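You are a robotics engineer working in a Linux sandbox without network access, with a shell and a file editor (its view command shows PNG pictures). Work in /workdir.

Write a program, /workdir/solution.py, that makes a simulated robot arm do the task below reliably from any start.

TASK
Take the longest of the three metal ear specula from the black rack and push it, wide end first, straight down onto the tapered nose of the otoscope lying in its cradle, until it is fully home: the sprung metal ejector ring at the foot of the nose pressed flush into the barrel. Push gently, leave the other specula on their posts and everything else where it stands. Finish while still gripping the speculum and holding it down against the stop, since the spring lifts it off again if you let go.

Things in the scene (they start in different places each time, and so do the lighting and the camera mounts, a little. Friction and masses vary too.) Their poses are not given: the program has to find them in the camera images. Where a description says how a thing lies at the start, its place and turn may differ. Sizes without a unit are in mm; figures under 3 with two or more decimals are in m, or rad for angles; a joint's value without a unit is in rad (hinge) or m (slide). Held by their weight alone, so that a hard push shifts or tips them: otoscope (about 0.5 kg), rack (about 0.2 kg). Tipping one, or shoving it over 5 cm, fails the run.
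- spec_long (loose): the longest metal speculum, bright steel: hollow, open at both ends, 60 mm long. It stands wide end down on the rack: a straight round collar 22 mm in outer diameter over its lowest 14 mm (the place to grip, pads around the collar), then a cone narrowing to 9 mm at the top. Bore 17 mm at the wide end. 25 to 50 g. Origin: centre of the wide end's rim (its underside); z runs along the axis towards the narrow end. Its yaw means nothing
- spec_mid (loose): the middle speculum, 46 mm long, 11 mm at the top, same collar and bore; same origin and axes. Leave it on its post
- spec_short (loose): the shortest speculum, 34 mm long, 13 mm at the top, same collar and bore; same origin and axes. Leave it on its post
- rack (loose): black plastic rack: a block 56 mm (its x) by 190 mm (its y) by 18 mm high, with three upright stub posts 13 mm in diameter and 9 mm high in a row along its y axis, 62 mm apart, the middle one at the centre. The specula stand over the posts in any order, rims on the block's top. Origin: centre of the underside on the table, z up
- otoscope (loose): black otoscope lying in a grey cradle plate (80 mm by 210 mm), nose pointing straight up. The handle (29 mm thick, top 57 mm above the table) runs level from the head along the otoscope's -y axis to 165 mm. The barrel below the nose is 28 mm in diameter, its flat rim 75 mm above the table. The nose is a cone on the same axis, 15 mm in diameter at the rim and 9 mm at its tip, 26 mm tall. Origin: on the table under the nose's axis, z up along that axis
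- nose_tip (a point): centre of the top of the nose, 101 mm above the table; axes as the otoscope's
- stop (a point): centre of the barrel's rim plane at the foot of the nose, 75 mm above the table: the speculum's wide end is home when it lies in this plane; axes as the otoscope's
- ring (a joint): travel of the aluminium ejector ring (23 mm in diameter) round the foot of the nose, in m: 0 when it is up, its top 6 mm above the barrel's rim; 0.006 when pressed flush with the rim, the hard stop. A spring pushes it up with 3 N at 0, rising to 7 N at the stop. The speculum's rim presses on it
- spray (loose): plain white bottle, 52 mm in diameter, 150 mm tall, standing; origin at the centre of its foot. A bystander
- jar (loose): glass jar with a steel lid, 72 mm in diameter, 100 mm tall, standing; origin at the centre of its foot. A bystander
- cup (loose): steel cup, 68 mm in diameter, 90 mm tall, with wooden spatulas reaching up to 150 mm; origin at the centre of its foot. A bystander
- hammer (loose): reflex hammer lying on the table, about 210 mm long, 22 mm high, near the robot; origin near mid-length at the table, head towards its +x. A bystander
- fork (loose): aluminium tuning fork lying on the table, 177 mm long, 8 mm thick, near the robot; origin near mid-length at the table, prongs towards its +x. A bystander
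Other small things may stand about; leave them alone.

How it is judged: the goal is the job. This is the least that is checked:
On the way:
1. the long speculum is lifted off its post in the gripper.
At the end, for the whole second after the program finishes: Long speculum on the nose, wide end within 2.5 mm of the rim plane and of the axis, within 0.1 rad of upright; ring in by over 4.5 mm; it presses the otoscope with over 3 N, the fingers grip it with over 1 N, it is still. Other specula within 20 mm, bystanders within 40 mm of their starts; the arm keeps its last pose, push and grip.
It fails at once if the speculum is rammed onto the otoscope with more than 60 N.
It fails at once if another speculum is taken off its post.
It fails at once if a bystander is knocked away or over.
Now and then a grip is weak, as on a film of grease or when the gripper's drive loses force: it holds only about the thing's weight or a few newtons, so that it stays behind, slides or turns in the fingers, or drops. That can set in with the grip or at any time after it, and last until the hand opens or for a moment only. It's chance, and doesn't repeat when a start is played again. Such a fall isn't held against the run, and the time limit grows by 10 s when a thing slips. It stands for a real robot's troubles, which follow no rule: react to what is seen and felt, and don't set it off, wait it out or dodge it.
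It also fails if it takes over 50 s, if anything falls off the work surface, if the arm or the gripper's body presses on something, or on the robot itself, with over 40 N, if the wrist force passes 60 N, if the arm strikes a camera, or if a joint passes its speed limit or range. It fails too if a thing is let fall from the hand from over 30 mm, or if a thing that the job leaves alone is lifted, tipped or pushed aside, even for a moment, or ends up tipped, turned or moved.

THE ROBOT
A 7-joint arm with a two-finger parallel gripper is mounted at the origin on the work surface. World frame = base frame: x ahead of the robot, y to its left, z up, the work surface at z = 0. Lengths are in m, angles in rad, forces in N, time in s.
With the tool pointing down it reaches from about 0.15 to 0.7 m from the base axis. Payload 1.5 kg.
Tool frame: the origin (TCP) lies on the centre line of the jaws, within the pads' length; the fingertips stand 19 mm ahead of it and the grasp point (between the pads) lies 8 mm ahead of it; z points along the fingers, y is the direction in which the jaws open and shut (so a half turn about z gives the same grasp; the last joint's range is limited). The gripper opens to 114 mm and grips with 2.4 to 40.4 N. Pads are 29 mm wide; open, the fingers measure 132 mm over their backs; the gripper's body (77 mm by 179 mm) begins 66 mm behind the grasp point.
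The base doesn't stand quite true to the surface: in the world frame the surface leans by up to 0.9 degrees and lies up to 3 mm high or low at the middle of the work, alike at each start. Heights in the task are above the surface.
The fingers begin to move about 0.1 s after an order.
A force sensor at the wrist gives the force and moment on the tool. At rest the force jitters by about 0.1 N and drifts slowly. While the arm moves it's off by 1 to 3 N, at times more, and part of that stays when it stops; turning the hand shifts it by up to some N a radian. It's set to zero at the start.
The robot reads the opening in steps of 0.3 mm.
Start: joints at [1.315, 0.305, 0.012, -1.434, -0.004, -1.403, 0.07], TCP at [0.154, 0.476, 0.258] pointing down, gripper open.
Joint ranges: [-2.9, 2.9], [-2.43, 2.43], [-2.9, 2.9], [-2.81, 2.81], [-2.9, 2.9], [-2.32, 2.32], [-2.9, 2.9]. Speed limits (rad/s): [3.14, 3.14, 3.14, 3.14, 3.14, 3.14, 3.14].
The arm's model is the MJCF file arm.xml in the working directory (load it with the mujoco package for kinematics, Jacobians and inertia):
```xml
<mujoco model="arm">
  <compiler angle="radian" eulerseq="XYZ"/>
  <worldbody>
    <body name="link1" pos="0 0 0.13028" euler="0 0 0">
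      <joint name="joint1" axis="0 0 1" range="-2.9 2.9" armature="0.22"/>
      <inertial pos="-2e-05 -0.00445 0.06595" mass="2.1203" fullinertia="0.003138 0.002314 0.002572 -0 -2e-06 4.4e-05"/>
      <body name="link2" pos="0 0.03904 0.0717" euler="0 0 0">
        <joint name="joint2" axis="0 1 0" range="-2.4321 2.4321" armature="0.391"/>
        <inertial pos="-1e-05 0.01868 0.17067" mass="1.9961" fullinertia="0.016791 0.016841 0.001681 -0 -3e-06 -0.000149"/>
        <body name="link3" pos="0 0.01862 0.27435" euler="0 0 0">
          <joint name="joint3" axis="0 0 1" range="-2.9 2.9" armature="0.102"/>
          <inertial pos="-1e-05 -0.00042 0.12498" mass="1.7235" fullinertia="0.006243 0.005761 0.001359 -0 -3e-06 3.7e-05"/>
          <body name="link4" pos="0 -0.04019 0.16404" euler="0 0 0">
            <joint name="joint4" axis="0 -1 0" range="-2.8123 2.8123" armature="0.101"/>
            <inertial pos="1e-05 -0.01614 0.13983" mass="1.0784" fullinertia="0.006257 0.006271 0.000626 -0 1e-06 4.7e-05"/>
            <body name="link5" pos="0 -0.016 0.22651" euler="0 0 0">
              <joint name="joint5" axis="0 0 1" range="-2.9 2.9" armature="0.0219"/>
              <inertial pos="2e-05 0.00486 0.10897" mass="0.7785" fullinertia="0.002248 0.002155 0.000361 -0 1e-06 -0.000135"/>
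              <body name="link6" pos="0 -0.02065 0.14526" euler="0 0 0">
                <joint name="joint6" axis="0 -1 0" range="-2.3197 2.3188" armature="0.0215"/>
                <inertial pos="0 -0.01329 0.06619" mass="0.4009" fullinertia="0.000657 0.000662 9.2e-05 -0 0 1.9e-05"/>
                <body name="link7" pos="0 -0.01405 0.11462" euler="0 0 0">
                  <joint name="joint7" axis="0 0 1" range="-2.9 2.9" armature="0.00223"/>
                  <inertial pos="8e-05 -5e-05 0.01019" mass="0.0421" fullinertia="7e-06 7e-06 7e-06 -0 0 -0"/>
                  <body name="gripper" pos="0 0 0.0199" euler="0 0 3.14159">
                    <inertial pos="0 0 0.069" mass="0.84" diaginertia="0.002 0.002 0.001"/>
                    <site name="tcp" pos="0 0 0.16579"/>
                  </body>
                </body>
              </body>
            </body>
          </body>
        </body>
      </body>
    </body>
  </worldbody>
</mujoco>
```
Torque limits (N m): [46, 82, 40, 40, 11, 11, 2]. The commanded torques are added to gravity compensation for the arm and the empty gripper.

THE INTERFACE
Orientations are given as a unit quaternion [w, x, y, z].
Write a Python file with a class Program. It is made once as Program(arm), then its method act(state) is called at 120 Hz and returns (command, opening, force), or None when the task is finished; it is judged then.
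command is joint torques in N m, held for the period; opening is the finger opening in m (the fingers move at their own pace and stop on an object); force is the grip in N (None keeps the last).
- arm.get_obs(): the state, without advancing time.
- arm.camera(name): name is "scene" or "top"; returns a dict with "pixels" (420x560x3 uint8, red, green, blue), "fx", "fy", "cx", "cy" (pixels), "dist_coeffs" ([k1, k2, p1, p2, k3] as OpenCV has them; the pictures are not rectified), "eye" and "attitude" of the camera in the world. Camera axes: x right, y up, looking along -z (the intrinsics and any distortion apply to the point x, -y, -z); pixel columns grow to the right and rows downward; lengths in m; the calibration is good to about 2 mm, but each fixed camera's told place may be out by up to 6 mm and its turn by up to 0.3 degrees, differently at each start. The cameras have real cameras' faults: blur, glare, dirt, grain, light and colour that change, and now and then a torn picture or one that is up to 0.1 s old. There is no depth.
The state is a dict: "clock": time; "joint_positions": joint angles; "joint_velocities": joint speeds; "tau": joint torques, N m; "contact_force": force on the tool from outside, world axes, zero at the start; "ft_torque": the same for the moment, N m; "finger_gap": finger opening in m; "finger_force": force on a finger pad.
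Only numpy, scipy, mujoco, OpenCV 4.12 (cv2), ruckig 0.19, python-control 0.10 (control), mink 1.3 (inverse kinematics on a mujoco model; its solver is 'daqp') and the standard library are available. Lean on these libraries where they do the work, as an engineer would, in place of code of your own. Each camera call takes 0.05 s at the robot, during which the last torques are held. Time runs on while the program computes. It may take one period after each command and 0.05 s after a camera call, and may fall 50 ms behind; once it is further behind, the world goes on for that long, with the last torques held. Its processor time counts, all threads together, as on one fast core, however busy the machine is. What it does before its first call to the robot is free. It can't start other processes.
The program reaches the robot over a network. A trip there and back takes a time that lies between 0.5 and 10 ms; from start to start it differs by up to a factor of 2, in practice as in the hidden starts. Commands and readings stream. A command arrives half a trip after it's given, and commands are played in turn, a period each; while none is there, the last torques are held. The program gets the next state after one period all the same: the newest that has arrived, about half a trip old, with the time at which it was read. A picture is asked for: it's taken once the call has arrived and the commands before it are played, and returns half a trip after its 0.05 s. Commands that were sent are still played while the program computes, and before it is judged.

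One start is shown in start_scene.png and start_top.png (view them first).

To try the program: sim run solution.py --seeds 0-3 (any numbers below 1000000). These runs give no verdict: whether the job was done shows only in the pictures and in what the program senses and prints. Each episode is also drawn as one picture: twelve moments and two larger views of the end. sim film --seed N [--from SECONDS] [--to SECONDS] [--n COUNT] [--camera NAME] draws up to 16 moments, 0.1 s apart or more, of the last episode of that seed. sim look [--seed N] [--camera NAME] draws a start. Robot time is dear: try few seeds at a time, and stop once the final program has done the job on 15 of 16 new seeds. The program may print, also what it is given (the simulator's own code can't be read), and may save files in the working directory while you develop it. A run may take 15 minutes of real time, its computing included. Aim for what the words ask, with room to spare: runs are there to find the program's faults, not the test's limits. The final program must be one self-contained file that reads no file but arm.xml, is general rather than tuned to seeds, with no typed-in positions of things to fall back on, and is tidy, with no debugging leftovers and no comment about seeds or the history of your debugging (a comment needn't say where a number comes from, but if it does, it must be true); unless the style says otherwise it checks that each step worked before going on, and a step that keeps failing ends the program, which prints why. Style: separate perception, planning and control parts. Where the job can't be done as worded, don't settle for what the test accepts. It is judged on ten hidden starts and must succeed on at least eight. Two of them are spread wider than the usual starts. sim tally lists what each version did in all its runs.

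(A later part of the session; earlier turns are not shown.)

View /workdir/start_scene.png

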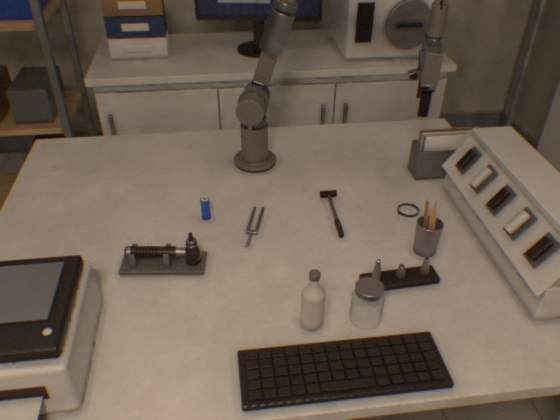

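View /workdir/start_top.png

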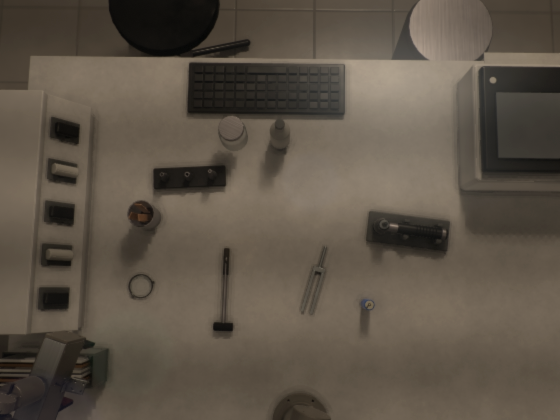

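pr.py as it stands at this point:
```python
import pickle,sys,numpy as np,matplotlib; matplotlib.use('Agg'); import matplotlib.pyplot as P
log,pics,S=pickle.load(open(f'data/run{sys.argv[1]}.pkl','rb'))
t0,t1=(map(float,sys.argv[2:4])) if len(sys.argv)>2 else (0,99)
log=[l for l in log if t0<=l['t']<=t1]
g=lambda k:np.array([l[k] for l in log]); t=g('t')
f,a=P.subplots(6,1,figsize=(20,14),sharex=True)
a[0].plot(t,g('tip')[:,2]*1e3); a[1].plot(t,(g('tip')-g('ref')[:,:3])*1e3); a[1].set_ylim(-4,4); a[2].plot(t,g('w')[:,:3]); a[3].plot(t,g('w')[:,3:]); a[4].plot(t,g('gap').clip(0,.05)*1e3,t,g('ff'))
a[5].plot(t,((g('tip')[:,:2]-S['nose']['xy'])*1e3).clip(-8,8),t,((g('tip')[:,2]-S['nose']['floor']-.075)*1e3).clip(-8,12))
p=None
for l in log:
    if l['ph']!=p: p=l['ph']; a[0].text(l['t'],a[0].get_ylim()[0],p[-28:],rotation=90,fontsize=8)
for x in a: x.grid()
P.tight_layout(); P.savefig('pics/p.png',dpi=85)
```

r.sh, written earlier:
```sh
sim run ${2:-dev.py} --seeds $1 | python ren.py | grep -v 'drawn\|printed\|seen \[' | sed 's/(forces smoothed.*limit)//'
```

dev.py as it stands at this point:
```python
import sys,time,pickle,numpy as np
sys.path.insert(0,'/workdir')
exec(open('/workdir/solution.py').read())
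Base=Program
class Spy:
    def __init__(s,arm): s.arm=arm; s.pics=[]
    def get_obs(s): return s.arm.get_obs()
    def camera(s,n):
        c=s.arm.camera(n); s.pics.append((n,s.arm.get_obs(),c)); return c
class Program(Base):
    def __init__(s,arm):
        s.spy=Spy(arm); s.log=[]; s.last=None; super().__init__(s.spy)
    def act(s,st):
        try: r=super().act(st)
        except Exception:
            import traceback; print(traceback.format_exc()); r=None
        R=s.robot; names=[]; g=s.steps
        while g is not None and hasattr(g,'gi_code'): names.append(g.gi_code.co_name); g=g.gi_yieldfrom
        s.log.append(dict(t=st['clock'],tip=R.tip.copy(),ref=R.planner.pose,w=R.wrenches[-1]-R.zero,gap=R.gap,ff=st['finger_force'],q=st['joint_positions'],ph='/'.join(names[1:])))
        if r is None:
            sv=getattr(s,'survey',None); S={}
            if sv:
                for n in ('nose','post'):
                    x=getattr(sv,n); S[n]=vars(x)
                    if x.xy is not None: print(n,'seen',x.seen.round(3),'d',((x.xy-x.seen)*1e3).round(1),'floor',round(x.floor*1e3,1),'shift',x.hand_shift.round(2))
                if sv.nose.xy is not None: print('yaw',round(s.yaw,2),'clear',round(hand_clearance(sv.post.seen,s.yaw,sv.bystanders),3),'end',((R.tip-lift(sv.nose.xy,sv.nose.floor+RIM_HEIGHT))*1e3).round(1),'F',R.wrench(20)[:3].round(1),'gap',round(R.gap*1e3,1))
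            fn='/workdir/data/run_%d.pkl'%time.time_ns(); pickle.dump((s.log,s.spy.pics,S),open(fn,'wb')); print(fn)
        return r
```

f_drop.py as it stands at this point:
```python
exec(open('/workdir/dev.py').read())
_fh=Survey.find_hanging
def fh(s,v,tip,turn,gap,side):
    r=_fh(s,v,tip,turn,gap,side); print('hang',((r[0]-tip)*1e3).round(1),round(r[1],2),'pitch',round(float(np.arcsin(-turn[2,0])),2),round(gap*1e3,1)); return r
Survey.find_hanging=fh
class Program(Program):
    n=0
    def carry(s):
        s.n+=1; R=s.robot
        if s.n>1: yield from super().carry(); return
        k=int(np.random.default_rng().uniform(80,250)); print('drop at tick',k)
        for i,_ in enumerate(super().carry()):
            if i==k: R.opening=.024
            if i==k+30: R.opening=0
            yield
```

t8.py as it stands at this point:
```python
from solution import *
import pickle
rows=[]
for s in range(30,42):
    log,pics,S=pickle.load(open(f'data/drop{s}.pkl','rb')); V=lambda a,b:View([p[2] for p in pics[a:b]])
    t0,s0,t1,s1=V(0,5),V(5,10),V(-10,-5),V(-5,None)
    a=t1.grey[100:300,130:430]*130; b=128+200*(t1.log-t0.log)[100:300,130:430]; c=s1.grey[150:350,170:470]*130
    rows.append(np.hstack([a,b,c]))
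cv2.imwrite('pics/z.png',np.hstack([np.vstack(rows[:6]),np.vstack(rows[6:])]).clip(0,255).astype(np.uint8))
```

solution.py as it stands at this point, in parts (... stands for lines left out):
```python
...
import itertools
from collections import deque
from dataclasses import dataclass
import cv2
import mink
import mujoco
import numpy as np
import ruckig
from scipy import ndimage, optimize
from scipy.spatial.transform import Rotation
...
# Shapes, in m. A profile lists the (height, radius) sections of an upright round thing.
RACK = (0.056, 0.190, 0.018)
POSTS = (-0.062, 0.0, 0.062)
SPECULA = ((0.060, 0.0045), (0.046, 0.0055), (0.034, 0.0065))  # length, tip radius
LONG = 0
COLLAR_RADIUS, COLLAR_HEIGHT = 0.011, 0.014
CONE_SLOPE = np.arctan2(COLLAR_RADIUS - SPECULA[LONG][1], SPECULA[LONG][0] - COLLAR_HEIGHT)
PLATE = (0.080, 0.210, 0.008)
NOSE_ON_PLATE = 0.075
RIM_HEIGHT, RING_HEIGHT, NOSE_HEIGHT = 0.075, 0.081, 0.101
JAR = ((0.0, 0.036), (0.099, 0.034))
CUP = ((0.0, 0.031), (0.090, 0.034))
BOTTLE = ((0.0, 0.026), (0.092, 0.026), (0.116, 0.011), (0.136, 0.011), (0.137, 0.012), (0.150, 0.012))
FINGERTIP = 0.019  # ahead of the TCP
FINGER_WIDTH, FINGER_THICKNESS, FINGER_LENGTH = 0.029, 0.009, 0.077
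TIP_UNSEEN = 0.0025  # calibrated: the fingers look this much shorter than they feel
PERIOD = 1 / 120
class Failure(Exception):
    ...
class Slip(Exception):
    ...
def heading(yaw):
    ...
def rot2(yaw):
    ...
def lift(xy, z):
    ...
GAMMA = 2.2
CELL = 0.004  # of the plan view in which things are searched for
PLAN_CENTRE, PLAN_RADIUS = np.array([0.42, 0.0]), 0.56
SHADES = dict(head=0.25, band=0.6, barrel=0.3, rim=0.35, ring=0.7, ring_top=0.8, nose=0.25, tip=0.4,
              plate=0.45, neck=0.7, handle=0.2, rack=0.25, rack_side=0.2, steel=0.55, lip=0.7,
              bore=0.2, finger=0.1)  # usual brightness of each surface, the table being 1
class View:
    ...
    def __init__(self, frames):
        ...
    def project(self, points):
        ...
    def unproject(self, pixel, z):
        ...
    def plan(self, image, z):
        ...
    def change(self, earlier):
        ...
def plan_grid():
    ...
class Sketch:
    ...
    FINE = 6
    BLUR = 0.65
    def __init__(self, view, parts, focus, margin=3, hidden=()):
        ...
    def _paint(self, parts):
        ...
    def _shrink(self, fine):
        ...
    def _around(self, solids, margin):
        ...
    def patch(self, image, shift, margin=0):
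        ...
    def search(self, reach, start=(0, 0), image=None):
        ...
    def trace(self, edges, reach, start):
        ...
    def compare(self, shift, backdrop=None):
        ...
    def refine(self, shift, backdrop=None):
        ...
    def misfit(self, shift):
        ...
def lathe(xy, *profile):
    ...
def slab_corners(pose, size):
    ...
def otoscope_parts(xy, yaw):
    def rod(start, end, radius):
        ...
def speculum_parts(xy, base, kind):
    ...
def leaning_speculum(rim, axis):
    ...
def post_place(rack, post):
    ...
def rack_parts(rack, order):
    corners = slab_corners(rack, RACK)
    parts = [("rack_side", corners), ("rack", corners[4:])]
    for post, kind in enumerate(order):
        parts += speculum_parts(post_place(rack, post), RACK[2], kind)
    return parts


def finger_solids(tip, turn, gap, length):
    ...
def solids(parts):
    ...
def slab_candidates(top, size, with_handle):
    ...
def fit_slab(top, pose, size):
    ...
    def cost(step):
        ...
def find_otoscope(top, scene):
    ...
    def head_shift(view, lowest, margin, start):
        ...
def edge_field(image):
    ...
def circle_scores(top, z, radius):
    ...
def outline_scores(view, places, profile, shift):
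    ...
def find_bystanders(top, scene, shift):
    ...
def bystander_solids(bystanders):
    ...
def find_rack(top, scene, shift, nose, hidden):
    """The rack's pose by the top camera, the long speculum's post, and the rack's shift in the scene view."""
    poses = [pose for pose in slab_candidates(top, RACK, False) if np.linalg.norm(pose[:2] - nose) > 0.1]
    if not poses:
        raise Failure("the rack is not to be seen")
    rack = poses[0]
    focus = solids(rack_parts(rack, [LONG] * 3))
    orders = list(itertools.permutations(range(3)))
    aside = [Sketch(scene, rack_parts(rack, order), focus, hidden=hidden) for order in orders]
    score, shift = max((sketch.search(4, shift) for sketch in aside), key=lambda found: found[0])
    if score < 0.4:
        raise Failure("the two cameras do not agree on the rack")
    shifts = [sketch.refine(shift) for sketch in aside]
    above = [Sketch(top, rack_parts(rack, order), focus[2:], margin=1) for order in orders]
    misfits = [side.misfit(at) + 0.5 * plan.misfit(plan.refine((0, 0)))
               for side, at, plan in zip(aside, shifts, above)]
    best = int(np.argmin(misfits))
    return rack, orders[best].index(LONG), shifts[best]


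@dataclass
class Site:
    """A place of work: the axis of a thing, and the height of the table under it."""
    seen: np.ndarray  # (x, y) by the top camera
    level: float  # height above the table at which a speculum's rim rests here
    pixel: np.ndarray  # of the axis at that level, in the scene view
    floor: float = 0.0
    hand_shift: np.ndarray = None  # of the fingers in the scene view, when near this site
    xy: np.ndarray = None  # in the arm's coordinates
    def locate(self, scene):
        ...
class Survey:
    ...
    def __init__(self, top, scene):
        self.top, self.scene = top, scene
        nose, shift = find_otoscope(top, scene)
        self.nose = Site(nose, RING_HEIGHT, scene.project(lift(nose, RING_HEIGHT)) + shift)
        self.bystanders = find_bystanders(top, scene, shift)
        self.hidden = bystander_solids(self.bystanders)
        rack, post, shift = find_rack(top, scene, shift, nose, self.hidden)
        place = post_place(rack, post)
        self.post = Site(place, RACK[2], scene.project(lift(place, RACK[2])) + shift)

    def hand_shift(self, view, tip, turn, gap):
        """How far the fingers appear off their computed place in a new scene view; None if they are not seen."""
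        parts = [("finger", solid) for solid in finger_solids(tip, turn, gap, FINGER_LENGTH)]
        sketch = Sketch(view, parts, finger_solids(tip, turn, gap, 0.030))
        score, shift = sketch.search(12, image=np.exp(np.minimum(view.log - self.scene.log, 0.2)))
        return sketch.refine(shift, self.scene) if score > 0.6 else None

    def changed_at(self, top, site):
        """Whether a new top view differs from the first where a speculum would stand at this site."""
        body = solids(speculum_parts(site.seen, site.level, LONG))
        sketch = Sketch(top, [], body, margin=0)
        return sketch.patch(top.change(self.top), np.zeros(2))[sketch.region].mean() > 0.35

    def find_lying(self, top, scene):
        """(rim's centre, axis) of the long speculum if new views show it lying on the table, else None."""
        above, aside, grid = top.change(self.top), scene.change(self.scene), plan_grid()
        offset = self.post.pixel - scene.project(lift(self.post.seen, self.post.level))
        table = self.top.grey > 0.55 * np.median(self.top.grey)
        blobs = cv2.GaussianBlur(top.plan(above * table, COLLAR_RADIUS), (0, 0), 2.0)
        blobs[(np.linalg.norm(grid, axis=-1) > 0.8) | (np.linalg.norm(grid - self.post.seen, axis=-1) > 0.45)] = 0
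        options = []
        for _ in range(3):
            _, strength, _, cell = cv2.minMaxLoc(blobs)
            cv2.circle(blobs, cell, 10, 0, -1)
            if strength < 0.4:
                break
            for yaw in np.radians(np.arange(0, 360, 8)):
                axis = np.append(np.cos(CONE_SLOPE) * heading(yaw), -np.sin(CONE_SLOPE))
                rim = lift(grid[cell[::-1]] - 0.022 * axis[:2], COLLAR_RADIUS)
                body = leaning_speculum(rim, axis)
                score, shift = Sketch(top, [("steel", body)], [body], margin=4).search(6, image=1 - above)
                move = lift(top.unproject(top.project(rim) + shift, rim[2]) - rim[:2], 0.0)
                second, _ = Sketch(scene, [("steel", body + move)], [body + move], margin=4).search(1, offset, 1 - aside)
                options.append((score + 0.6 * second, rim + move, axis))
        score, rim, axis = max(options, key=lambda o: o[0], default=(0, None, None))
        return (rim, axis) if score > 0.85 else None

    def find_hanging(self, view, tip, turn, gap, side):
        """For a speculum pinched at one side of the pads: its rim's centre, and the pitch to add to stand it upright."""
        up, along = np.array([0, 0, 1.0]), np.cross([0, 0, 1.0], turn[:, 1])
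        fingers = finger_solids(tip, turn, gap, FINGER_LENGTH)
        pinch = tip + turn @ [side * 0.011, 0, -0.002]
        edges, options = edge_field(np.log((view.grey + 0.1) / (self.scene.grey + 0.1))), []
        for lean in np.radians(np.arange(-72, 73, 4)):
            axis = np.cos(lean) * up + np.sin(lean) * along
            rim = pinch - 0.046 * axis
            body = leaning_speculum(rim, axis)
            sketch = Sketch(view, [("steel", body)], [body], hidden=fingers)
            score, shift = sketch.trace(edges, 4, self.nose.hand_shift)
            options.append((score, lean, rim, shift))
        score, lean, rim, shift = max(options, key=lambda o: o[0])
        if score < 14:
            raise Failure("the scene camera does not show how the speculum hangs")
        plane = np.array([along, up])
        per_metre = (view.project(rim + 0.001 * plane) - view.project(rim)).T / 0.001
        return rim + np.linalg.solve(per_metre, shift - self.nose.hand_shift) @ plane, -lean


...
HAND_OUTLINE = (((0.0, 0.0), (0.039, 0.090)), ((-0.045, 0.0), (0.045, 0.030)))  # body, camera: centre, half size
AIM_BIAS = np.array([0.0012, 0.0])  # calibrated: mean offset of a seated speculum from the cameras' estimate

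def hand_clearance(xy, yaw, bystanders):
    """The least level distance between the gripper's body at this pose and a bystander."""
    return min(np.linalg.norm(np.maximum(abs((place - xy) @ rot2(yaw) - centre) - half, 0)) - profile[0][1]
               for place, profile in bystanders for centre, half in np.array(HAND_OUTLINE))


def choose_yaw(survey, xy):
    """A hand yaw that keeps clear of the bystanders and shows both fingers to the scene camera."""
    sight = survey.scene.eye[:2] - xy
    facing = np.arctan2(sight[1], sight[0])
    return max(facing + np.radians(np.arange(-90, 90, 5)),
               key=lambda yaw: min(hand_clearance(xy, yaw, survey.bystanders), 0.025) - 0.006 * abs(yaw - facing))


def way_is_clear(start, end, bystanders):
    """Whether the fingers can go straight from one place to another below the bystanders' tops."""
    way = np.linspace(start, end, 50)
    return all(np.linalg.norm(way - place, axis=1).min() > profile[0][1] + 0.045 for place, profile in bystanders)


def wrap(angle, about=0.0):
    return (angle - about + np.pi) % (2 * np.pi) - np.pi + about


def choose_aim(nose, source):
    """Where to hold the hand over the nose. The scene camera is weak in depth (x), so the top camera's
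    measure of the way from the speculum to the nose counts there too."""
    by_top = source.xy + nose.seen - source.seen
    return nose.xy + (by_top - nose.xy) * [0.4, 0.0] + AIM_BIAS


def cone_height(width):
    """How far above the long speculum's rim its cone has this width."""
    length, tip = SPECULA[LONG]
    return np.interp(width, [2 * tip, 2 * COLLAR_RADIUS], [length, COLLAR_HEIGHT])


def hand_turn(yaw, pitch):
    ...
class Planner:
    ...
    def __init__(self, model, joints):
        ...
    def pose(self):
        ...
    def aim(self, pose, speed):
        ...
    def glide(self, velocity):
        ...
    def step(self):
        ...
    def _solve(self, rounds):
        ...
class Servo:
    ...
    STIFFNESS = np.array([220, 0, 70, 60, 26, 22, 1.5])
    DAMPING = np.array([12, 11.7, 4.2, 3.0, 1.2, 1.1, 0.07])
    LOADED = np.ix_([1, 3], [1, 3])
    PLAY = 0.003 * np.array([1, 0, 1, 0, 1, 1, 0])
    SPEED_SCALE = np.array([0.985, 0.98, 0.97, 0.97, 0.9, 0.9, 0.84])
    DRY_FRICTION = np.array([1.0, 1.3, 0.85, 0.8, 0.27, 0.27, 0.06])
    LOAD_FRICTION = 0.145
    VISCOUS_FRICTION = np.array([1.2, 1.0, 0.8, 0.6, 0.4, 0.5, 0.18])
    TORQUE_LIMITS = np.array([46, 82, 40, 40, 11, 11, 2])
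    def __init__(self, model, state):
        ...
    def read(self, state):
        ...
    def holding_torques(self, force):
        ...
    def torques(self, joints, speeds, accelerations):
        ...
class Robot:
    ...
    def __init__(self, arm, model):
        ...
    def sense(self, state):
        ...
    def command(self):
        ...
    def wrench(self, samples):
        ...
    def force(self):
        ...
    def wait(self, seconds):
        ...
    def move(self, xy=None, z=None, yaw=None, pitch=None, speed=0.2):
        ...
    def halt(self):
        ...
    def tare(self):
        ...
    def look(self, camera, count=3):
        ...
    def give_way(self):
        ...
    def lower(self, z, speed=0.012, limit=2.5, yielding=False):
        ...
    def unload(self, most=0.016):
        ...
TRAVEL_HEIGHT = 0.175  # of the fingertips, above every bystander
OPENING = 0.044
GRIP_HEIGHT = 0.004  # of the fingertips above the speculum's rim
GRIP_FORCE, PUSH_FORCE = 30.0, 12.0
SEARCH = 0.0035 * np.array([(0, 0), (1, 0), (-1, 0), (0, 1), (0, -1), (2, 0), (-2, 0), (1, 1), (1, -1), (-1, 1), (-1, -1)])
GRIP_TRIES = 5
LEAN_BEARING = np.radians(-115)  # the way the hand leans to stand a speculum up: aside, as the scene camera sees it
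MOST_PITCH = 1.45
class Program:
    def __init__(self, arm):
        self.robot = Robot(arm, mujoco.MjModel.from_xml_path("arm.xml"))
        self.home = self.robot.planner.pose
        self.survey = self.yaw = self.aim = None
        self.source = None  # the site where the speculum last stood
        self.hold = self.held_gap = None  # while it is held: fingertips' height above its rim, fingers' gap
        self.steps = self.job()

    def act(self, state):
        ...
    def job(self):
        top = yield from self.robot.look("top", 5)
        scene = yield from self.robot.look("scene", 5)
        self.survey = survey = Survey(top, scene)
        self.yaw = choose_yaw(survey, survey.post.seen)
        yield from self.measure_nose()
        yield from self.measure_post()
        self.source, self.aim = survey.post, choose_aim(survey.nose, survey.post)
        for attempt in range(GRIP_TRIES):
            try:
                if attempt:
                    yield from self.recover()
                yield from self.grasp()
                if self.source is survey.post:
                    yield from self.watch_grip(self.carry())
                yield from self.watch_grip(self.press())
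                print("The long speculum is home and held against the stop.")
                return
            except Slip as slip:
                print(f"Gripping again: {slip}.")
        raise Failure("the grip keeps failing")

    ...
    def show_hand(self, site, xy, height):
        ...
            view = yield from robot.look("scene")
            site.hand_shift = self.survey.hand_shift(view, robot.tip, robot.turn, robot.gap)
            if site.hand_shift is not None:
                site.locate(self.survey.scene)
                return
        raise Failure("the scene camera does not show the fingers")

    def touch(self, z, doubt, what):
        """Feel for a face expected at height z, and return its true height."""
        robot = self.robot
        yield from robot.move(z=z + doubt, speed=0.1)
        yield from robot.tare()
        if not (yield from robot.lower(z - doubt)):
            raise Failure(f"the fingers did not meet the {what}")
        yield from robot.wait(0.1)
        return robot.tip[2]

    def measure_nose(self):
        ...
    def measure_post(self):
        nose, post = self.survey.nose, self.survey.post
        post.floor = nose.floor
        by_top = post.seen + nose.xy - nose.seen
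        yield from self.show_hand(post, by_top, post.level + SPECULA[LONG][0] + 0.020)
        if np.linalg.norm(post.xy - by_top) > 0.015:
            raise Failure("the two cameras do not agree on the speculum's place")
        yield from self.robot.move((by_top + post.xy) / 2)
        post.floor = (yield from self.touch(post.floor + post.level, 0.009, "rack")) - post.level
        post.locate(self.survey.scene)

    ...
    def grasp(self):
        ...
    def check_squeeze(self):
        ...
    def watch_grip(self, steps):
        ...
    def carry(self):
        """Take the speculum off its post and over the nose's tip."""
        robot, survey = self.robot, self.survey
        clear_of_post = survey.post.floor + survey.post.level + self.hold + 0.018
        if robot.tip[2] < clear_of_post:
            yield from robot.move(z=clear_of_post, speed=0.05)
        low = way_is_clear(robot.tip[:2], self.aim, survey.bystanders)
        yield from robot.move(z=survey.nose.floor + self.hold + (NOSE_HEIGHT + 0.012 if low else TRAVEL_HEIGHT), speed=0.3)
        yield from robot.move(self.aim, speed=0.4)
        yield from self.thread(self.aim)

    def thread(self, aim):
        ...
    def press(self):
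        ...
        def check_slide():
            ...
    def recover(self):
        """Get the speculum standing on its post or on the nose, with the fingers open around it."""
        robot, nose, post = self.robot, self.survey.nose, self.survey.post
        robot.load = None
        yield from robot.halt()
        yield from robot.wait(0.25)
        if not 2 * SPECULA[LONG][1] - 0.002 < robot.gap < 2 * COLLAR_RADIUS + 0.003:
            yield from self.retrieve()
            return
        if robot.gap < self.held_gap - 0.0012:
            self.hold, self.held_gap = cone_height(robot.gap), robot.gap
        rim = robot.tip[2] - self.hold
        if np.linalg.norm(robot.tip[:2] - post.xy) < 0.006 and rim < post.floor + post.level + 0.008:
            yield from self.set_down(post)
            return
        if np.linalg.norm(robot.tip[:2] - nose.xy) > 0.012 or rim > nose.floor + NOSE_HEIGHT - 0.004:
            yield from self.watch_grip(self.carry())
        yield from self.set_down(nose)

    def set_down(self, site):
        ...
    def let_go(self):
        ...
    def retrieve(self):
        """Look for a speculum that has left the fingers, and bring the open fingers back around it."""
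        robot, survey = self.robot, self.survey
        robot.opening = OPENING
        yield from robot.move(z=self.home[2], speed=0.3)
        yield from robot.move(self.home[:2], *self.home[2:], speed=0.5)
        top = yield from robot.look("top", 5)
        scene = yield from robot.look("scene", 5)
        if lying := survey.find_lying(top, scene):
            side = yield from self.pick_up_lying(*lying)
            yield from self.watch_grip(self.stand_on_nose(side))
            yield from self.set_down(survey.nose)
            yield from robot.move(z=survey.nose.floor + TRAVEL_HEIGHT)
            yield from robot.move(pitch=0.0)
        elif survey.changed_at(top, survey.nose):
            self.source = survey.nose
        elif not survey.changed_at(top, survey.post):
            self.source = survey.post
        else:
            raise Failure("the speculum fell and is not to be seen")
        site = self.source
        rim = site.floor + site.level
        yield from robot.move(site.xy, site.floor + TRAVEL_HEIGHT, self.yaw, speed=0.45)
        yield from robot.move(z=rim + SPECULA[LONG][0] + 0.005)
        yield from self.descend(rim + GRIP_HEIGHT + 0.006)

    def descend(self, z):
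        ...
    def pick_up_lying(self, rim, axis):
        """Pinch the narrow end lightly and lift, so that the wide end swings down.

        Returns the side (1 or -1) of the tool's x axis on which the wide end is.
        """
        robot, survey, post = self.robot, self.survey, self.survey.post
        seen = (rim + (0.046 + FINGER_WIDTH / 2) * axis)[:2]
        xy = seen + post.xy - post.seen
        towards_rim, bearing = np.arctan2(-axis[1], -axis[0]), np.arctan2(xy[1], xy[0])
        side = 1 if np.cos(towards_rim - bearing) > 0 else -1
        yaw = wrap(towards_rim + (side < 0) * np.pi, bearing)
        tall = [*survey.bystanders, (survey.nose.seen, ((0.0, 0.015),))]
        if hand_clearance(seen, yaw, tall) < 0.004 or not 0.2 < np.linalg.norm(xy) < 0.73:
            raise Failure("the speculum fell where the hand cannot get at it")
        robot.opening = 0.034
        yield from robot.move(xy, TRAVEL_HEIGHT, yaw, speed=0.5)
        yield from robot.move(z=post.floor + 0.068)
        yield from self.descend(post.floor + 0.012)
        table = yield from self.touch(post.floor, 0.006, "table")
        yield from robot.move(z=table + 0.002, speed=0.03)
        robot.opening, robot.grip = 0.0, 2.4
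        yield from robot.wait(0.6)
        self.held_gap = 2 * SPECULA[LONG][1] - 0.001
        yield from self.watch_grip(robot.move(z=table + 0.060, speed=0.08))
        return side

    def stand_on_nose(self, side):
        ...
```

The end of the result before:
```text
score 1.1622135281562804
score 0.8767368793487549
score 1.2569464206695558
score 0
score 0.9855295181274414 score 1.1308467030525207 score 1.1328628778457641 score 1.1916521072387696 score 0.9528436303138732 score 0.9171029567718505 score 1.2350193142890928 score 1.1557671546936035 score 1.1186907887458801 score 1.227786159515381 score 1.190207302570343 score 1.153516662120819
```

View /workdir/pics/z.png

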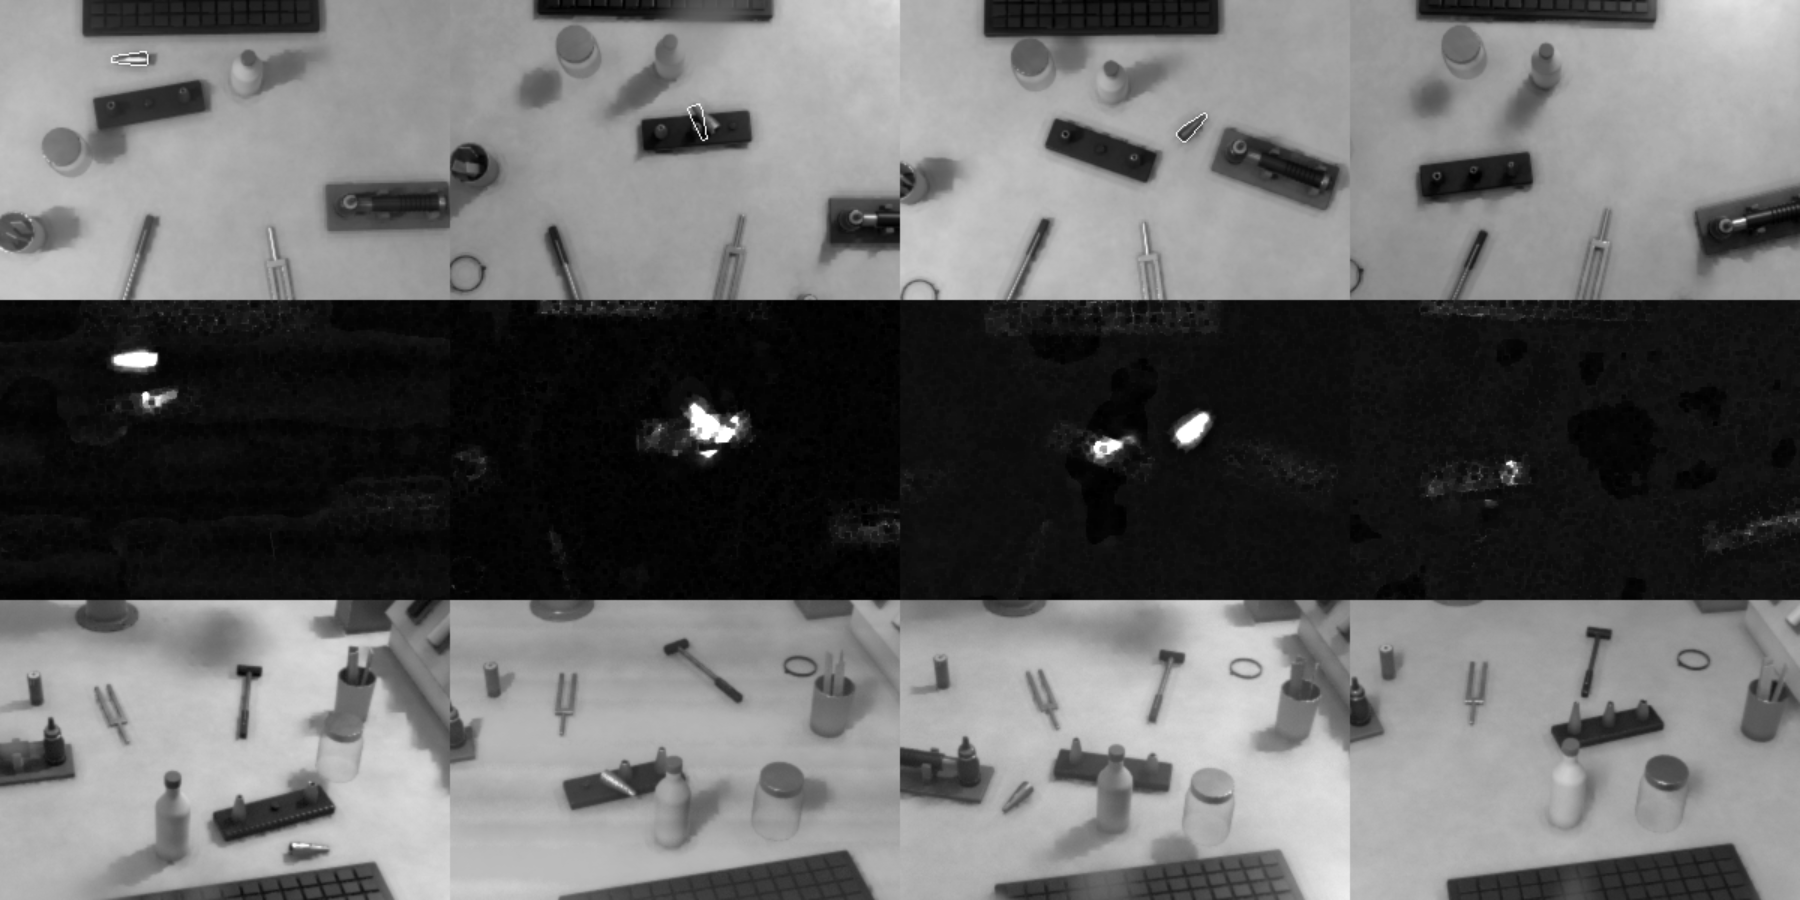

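```bash
cd /workdir; python - <<'E'
s=open('solution.py').read()
def rep(a,b):
    global s
    assert a in s,a
    s=s.replace(a,b)
def between(a,b,new):
    global s
    i=s.index(a); j=s.index(b,i); s=s[:i]+new+s[j:]
rep('''    for post, kind in enumerate(order):
        parts += speculum_parts(post_place(rack, post), RACK[2], kind)''','''    for post in sorted(range(3), key=lambda post: post_place(rack, post)[0]):  # far to near for the scene camera
        parts += speculum_parts(post_place(rack, post), RACK[2], order[post])''')
rep('''"""The rack's pose by the top camera, the long speculum's post, and the rack's shift in the scene view."""''','''"""The posts' places by the top camera, likeliest for the long speculum first, and their shift in the scene view."""''')
between("    best = int(np.argmin(misfits))","\n\n@dataclass",'''    ranking = np.argsort(misfits)
    posts = dict.fromkeys(orders[i].index(LONG) for i in ranking)
    return [post_place(rack, post) for post in posts], shifts[ranking[0]]
''')
between("        self.hidden = bystander_solids","\n    def hand_shift",'''        places, self.rack_shift = find_rack(top, scene, shift, nose, bystander_solids(self.bystanders))
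        self.posts = [Site(xy, RACK[2], scene.project(lift(xy, RACK[2])) + self.rack_shift) for xy in places]
''')
between("    def changed_at","    def find_lying",'''    def stands_on_nose(self, scene):
        """Whether a new scene view shows something where a speculum would rise above the nose."""
        upper = lathe(self.nose.seen, (NOSE_HEIGHT + 0.006, 0.007), (RING_HEIGHT + 0.055, 0.004))
        sketch = Sketch(scene, [], [upper], margin=0)
        shift = self.nose.pixel - scene.project(lift(self.nose.seen, self.nose.level))
        return sketch.patch(scene.change(self.scene), shift)[sketch.region].mean() > 0.4

''')
rep("        offset = self.post.pixel - scene.project(lift(self.post.seen, self.post.level))\n","")
rep("grid - self.post.seen","grid - self.posts[0].seen")
rep('''                second, _ = Sketch(scene, [("steel", body + move)], [body + move], margin=4).search(1, offset, 1 - aside)
''','''                sketch = Sketch(scene, [("steel", body + move)], [body + move], margin=4)
                second, _ = sketch.search(1, self.rack_shift, 1 - aside)
''')
rep("score > 0.85","score > 0.9")
between("def choose_yaw","def way_is_clear",'''def choose_yaw(survey, xy):
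    """A hand yaw that keeps clear of the bystanders and shows both fingers to the scene camera."""
    sight = survey.scene.eye[:2] - xy
    facing = np.arctan2(sight[1], sight[0])
    yaw = max(facing + np.radians(np.arange(-90, 90, 5)),
              key=lambda yaw: min(hand_clearance(xy, yaw, survey.bystanders), 0.025) - 0.006 * abs(yaw - facing))
    if hand_clearance(xy, yaw, survey.bystanders) < -0.005:
        raise Failure("the bystanders leave the hand no room at the rack")
    return yaw


def plan_pinch(survey, rim, axis):
    """Place and yaw of the hand for pinching a lying speculum's narrow end with one side of the pads,
    and which side (1 or -1 along the tool's x) that is."""
    pinch = (rim + PINCH_HEIGHT * axis)[:2]
    bearing = np.arctan2(pinch[1], pinch[0])
    tall = [*survey.bystanders, (survey.nose.seen, ((0.0, 0.012),))]
    for skew, side in itertools.product((0, 0.2, -0.2, 0.4, -0.4), (1, -1)):
        yaw = wrap(np.arctan2(-side * axis[1], -side * axis[0]) + skew, bearing)
        xy = pinch - side * FINGER_WIDTH / 2 * heading(yaw)
        if abs(yaw - bearing) < 2.0 and hand_clearance(xy, yaw, tall) > 0.004 and 0.2 < np.linalg.norm(xy) < 0.74:
            return xy, yaw, side
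    raise Failure("the speculum fell where the hand cannot get at it")


''')
rep("rim = pinch - 0.046 * axis","rim = pinch - PINCH_HEIGHT * axis")
rep("PLATE = (0.080","PINCH_HEIGHT = 0.046  # above its rim, where a fallen speculum is picked up\nPLATE = (0.080")
between("        self.yaw = choose_yaw(survey, survey.post.seen)","        for attempt",'''        self.yaw = choose_yaw(survey, survey.posts[0].seen)
        yield from self.measure_nose()
        self.source = self.post = yield from self.measure_post()
        self.aim = choose_aim(survey.nose, self.post)
''')
rep("self.survey = self.yaw = self.aim = None","self.survey = self.post = self.yaw = self.aim = None")
between("    def touch(self","    # Fitting",'''    def touch(self, z, doubt):
        """Feel for a face expected at height z; returns its true height, or None if there is none."""
        robot = self.robot
        yield from robot.move(z=z + doubt, speed=0.1)
        yield from robot.tare()
        if not (yield from robot.lower(z - doubt)):
            return None
        yield from robot.wait(0.1)
        return robot.tip[2]

    def touch_top(self, site, height, doubt):
        """Fix a site by touching, with shut fingers, a tip at this height above the table; False if there is none."""
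        robot = self.robot
        robot.opening = 0.0
        yield from robot.move(site.xy, speed=0.05)
        top = yield from self.touch(site.floor + height, doubt)
        if top is not None:
            site.floor = top - height
            site.locate(self.survey.scene)
        return top is not None

    def measure_nose(self):
        nose = self.survey.nose
        yield from self.show_hand(nose, nose.seen, NOSE_HEIGHT + 0.025)
        if not (yield from self.touch_top(nose, NOSE_HEIGHT, 0.012)):
            raise Failure("the fingers did not meet the nose")

    def measure_post(self):
        """Find by touch the post whose speculum is the long one, and lower the open fingers around it."""
        robot, nose = self.robot, self.survey.nose
        top = RACK[2] + SPECULA[LONG][0]
        for post in self.survey.posts:
            yield from robot.move(z=nose.floor + TRAVEL_HEIGHT)
            post.floor, self.yaw = nose.floor, choose_yaw(self.survey, post.seen)
            by_top = post.seen + nose.xy - nose.seen
            yield from self.show_hand(post, by_top, top + 0.020)
            if np.linalg.norm(post.xy - by_top) > 0.015:
                raise Failure("the two cameras do not agree on the speculum's place")
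            if (yield from self.touch_top(post, top, 0.008)):
                yield from robot.move(z=post.floor + top + 0.004, speed=0.05)
                yield from self.let_go()
                yield from robot.move(post.xy, post.floor + post.level + GRIP_HEIGHT + 0.003, speed=0.1)
                return post
            print("That speculum is not the long one; trying another post.")
        raise Failure("no post holds the long speculum")

''')
between('''        robot, survey, post = self.robot, self.survey, self.survey.post''','''        robot.opening = 0.034''','''        robot, post = self.robot, self.post
        xy, yaw, side = plan_pinch(self.survey, rim, axis)
''')
rep("robot.move(xy, TRAVEL_HEIGHT, yaw, speed=0.5)","robot.move(xy + post.xy - post.seen, TRAVEL_HEIGHT, yaw, speed=0.5)")
rep('''self.touch(post.floor, 0.006, "table")
''','''self.touch(post.floor, 0.006)
        if table is None:
            raise Failure("the fingers did not meet the table")
''')
between("        elif survey.changed_at(top, survey.nose)","        site = self.source\n",'''        else:
            self.source = survey.nose if survey.stands_on_nose(scene) else self.post
''')
s=s.replace("self.survey.post\n","self.post\n").replace("survey.post.","self.post.").replace("is survey.post:","is self.post:")
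open('solution.py','w').write(s)
d=open('dev.py').read().replace("x=getattr(sv,n);","x=sv.nose if n=='nose' else (s.post or sv.posts[0]);").replace("sv.post.seen","sv.posts[0].seen").replace("'F',R","'dz',round((R.tip[2]-sv.nose.floor-RIM_HEIGHT-(s.hold or 0))*1e3,1),'aim',((s.aim-sv.nose.xy)*1e3).round(1) if s.aim is not None else 0,'F',R")
open('dev.py','w').write(d)
E
grep -n "survey.post\b" solution.py
cat > f_wrong.py <<'E'
exec(open('/workdir/dev.py').read())
class Program(Program):
    def measure_post(s):
        p=s.survey.posts; p[0],p[1]=p[1],p[0]
        return (yield from super().measure_post())
    def carry(s):
        s.aim=s.aim+[.0075,0]
        yield from super().carry()
E
bash r.sh 44-45 f_wrong.py; bash r.sh 112-115;  bash r.sh 46-49 f_drop.py
```

```text
seed 44: ran (33.56 s, 0.96 s of it while the program computed)
  peaks : {'wrist_N': 13.63, 'joint_speed': 0.44}
    That speculum is not the long one; trying another post.
    The rim met the nose's tip; trying beside it.
    The rim met the nose's tip; trying beside it.
    The long speculum is home and held against the stop.
    yaw -0.25 clear 0.068 end [ 2.8 -0.8  4. ] dz -0.2 aim [9.8 0. ] F [-0.8 -0.1 11.7] gap 21.3
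seed 45: ran (38.6 s, 0.97 s of it while the program computed)
  peaks : {'wrist_N': 13.27, 'joint_speed': 0.44}
    That speculum is not the long one; trying another post.
    The rim met the nose's tip; trying beside it.
    The rim met the nose's tip; trying beside it.
    The rim met the nose's tip; trying beside it.
    The rim met the nose's tip; trying beside it.
    The rim met the nose's tip; trying beside it.
    The long speculum is home and held against the stop.
    yaw -0.2 clear 0.043 end [16.2 -0.5  3.2] dz -1.0 aim [8. 0.] F [-0.9  0.  12. ] gap 21.1
2 run
seed 112: ran (25.54 s, 0.88 s of it while the program computed)
  peaks : {'wrist_N': 13.5, 'joint_speed': 0.44}
    The long speculum is home and held against the stop.
    yaw -0.33 clear 0.061 end [0.9 0.1 4.1] dz -0.1 aim [1.2 0. ] F [-0.6  0.2 11.9] gap 21.1
seed 113: ran (26.01 s, 0.92 s of it while the program computed)
  peaks : {'wrist_N': 13.5, 'joint_speed': 0.44}
    The long speculum is home and held against the stop.
    yaw -0.35 clear 0.032 end [ 0.9 -0.2  4. ] dz -0.2 aim [1.3 0. ] F [-0.5  0.6 11.9] gap 20.8
seed 114: ran (25.35 s, 0.97 s of it while the program computed)
  peaks : {'wrist_N': 13.52, 'joint_speed': 0.44}
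    The long speculum is home and held against the stop.
    yaw -0.2 clear 0.1 end [2.3 0.1 4. ] dz -0.2 aim [2.6 0. ] F [-0.2  0.4 12. ] gap 21.3
seed 115: ran (24.84 s, 0.94 s of it while the program computed)
  peaks : {'wrist_N': 13.51, 'joint_speed': 0.45}
    The long speculum is home and held against the stop.
    yaw 0.8 clear 0.025 end [2. 0. 4.] dz -0.1 aim [2.1 0. ] F [-0.7  0.2 11.8] gap 21.3
4 run
seed 46: ran (42.66 s, 1.95 s of it while the program computed)
  peaks : {'wrist_N': 13.34, 'joint_speed': 0.5}
    That speculum is not the long one; trying another post.
    drop at tick 212
    Gripping again: the speculum slid down in the fingers.
    Gripping again: the speculum slid down in the fingers.
    Giving up: the speculum fell where the hand cannot get at it.
    yaw -0.17 clear 0.046 end [-290.   610.2  159.5] dz 155.4 aim [0.3 0. ] F [ -0.9  -0.  -10.3] gap 43.9
seed 47: ran (23.96 s, 1.51 s of it while the program computed)
  peaks : {'wrist_N': 2.46, 'joint_speed': 0.47}
    drop at tick 188
    Gripping again: the speculum slid down in the fingers.
    Giving up: the speculum fell where the hand cannot get at it.
    yaw -0.3 clear 0.112 end [-319.9  459.1  160.1] dz 156.0 aim [1.6 0. ] F [ 0.4 -1.1 -0.3] gap 43.9
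seed 48: ran (23.82 s, 1.52 s of it while the program computed)
  peaks : {'wrist_N': 2.62, 'joint_speed': 0.47}
    drop at tick 187
    Gripping again: the speculum slid down in the fingers.
    Giving up: the speculum fell where the hand cannot get at it.
    yaw -0.24 clear 0.136 end [-387.5  475.6  160.9] dz 156.7 aim [0.1 0. ] F [ 1.2  0.6 -0.4] gap 43.9
seed 49: ran (49.66 s, 1.57 s of it while the program computed)
  peaks : {'wrist_N': 13.81, 'joint_speed': 0.52}
    drop at tick 177
    Gripping again: the speculum slid down in the fingers.
    hang [  0.    0.  -55.1] 0.28 pitch -0.8 10.0
    hang [ -7.3 -15.4 -51. ] -0.07 pitch -0.52 10.0
    The long speculum is home and held against the stop.
    yaw -0.11 clear 0.03 end [-0.1 -0.3  3.9] dz -0.2 aim [1.4 0. ] F [-0.9  0.2 12.1] gap 21.3
4 run
```

```bash
cd /workdir; python pr.py 46 8 45; cat > t12.py <<'E'
exec(open('solution.py').read().replace("    ranking = np.argsort(misfits)","    ranking = np.argsort(misfits); DBG[:]=[aside,shifts,above,orders,ranking,np.array(misfits),score]"))
DBG=[]
import pickle,glob,re
T=[];R=[]
for fn in sorted(glob.glob('data/run*.pkl')+['data/cap23.pkl']):
    d=pickle.load(open(fn,'rb'))
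    if 'cap' in fn: t,c=View(d['top']),View(d['scene'])
    else: t,c=View([p[2] for p in d[1][:5]]),View([p[2] for p in d[1][5:10]])
    sv=Survey(t,c); aside,shifts,above,orders,rk,ms,score=DBG
    b=orders[rk[0]].index(0); mg=min(m for m,o in zip(ms,orders) if o.index(0)!=b)-ms.min()
    R.append((round(mg),fn[5:-4],round(score,2)))
    if mg<60 or '46' in fn:
        print(fn,orders[rk[0]],[round(a.misfit(s)) for a,s in zip(aside,shifts)],[round(a.misfit(a.refine((0,0)))) for a in above],np.round(shifts,1).tolist())
        k=aside[rk[0]]; p=k.patch(c.grey,shifts[rk[0]]); p=cv2.resize(np.vstack([p,p*k.region]),None,fx=4,fy=4)[:520,:440]; T.append(np.pad(p,((0,520-p.shape[0]),(0,440-p.shape[1]))))
print(sorted(R)[:15], min(r[2] for r in R))
cv2.imwrite('pics/z.png',(np.hstack(T)*160).clip(0,255).astype(np.uint8))
E
python t12.py
```

View /workdir/pics/p.png

View /workdir/pics/z.png

```text
data/run107.pkl (0, 1, 2) [1639, 1782, 1680, 1883, 1811, 1883] [306, 308, 327, 296, 345, 345] [[3.1, 2.0], [3.2, 2.1], [3.1, 2.0], [3.2, 2.0], [2.9, 2.2], [3.0, 2.1]]
data/run22.pkl (1, 0, 2) [1358, 1506, 1333, 1623, 1453, 1595] [259, 270, 237, 293, 266, 258] [[2.0, -0.8], [1.8, -0.8], [2.0, -0.8], [1.7, -0.8], [1.9, -0.7], [1.8, -0.7]]
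data/run30.pkl (1, 2, 0) [1456, 1452, 1598, 1412, 1603, 1452] [220, 301, 263, 294, 272, 310] [[3.1, 2.4], [3.0, 2.3], [3.1, 2.2], [3.1, 2.2], [3.0, 2.3], [3.0, 2.3]]
data/run37.pkl (1, 0, 2) [2136, 2152, 1953, 2014, 1947, 1976] [473, 478, 413, 502, 450, 477] [[2.1, 3.8], [1.8, 3.8], [2.4, 3.6], [1.9, 3.7], [2.3, 3.6], [2.1, 3.7]]
data/run46.pkl (1, 2, 0) [2717, 2717, 2875, 2676, 2984, 2836] [162, 190, 192, 186, 179, 170] [[1.8, 0.3], [1.7, 0.2], [1.8, 0.4], [1.7, 0.1], [1.7, 0.5], [1.7, 0.2]]
data/run48.pkl (0, 1, 2) [1479, 1650, 1483, 1798, 1617, 1781] [244, 335, 265, 305, 304, 323] [[-0.1, -0.9], [-0.2, -0.8], [-0.3, -0.8], [-0.4, -0.8], [-0.5, -0.8], [-0.5, -0.8]]
[(7, 'run30', 0.91), (14, 'run48', 0.88), (29, 'run46', 0.54), (36, 'run22', 0.92), (51, 'run107', 0.89), (56, 'run37', 0.9), (66, 'run0', 0.91), (112, 'run9', 0.92), (113, 'run103', 0.66), (119, 'run34', 0.92), (121, 'run40', 0.94), (124, 'run113', 0.87), (128, 'run4', 0.8), (136, 'run35', 0.87), (138, 'run108', 0.9)] 0.46
```

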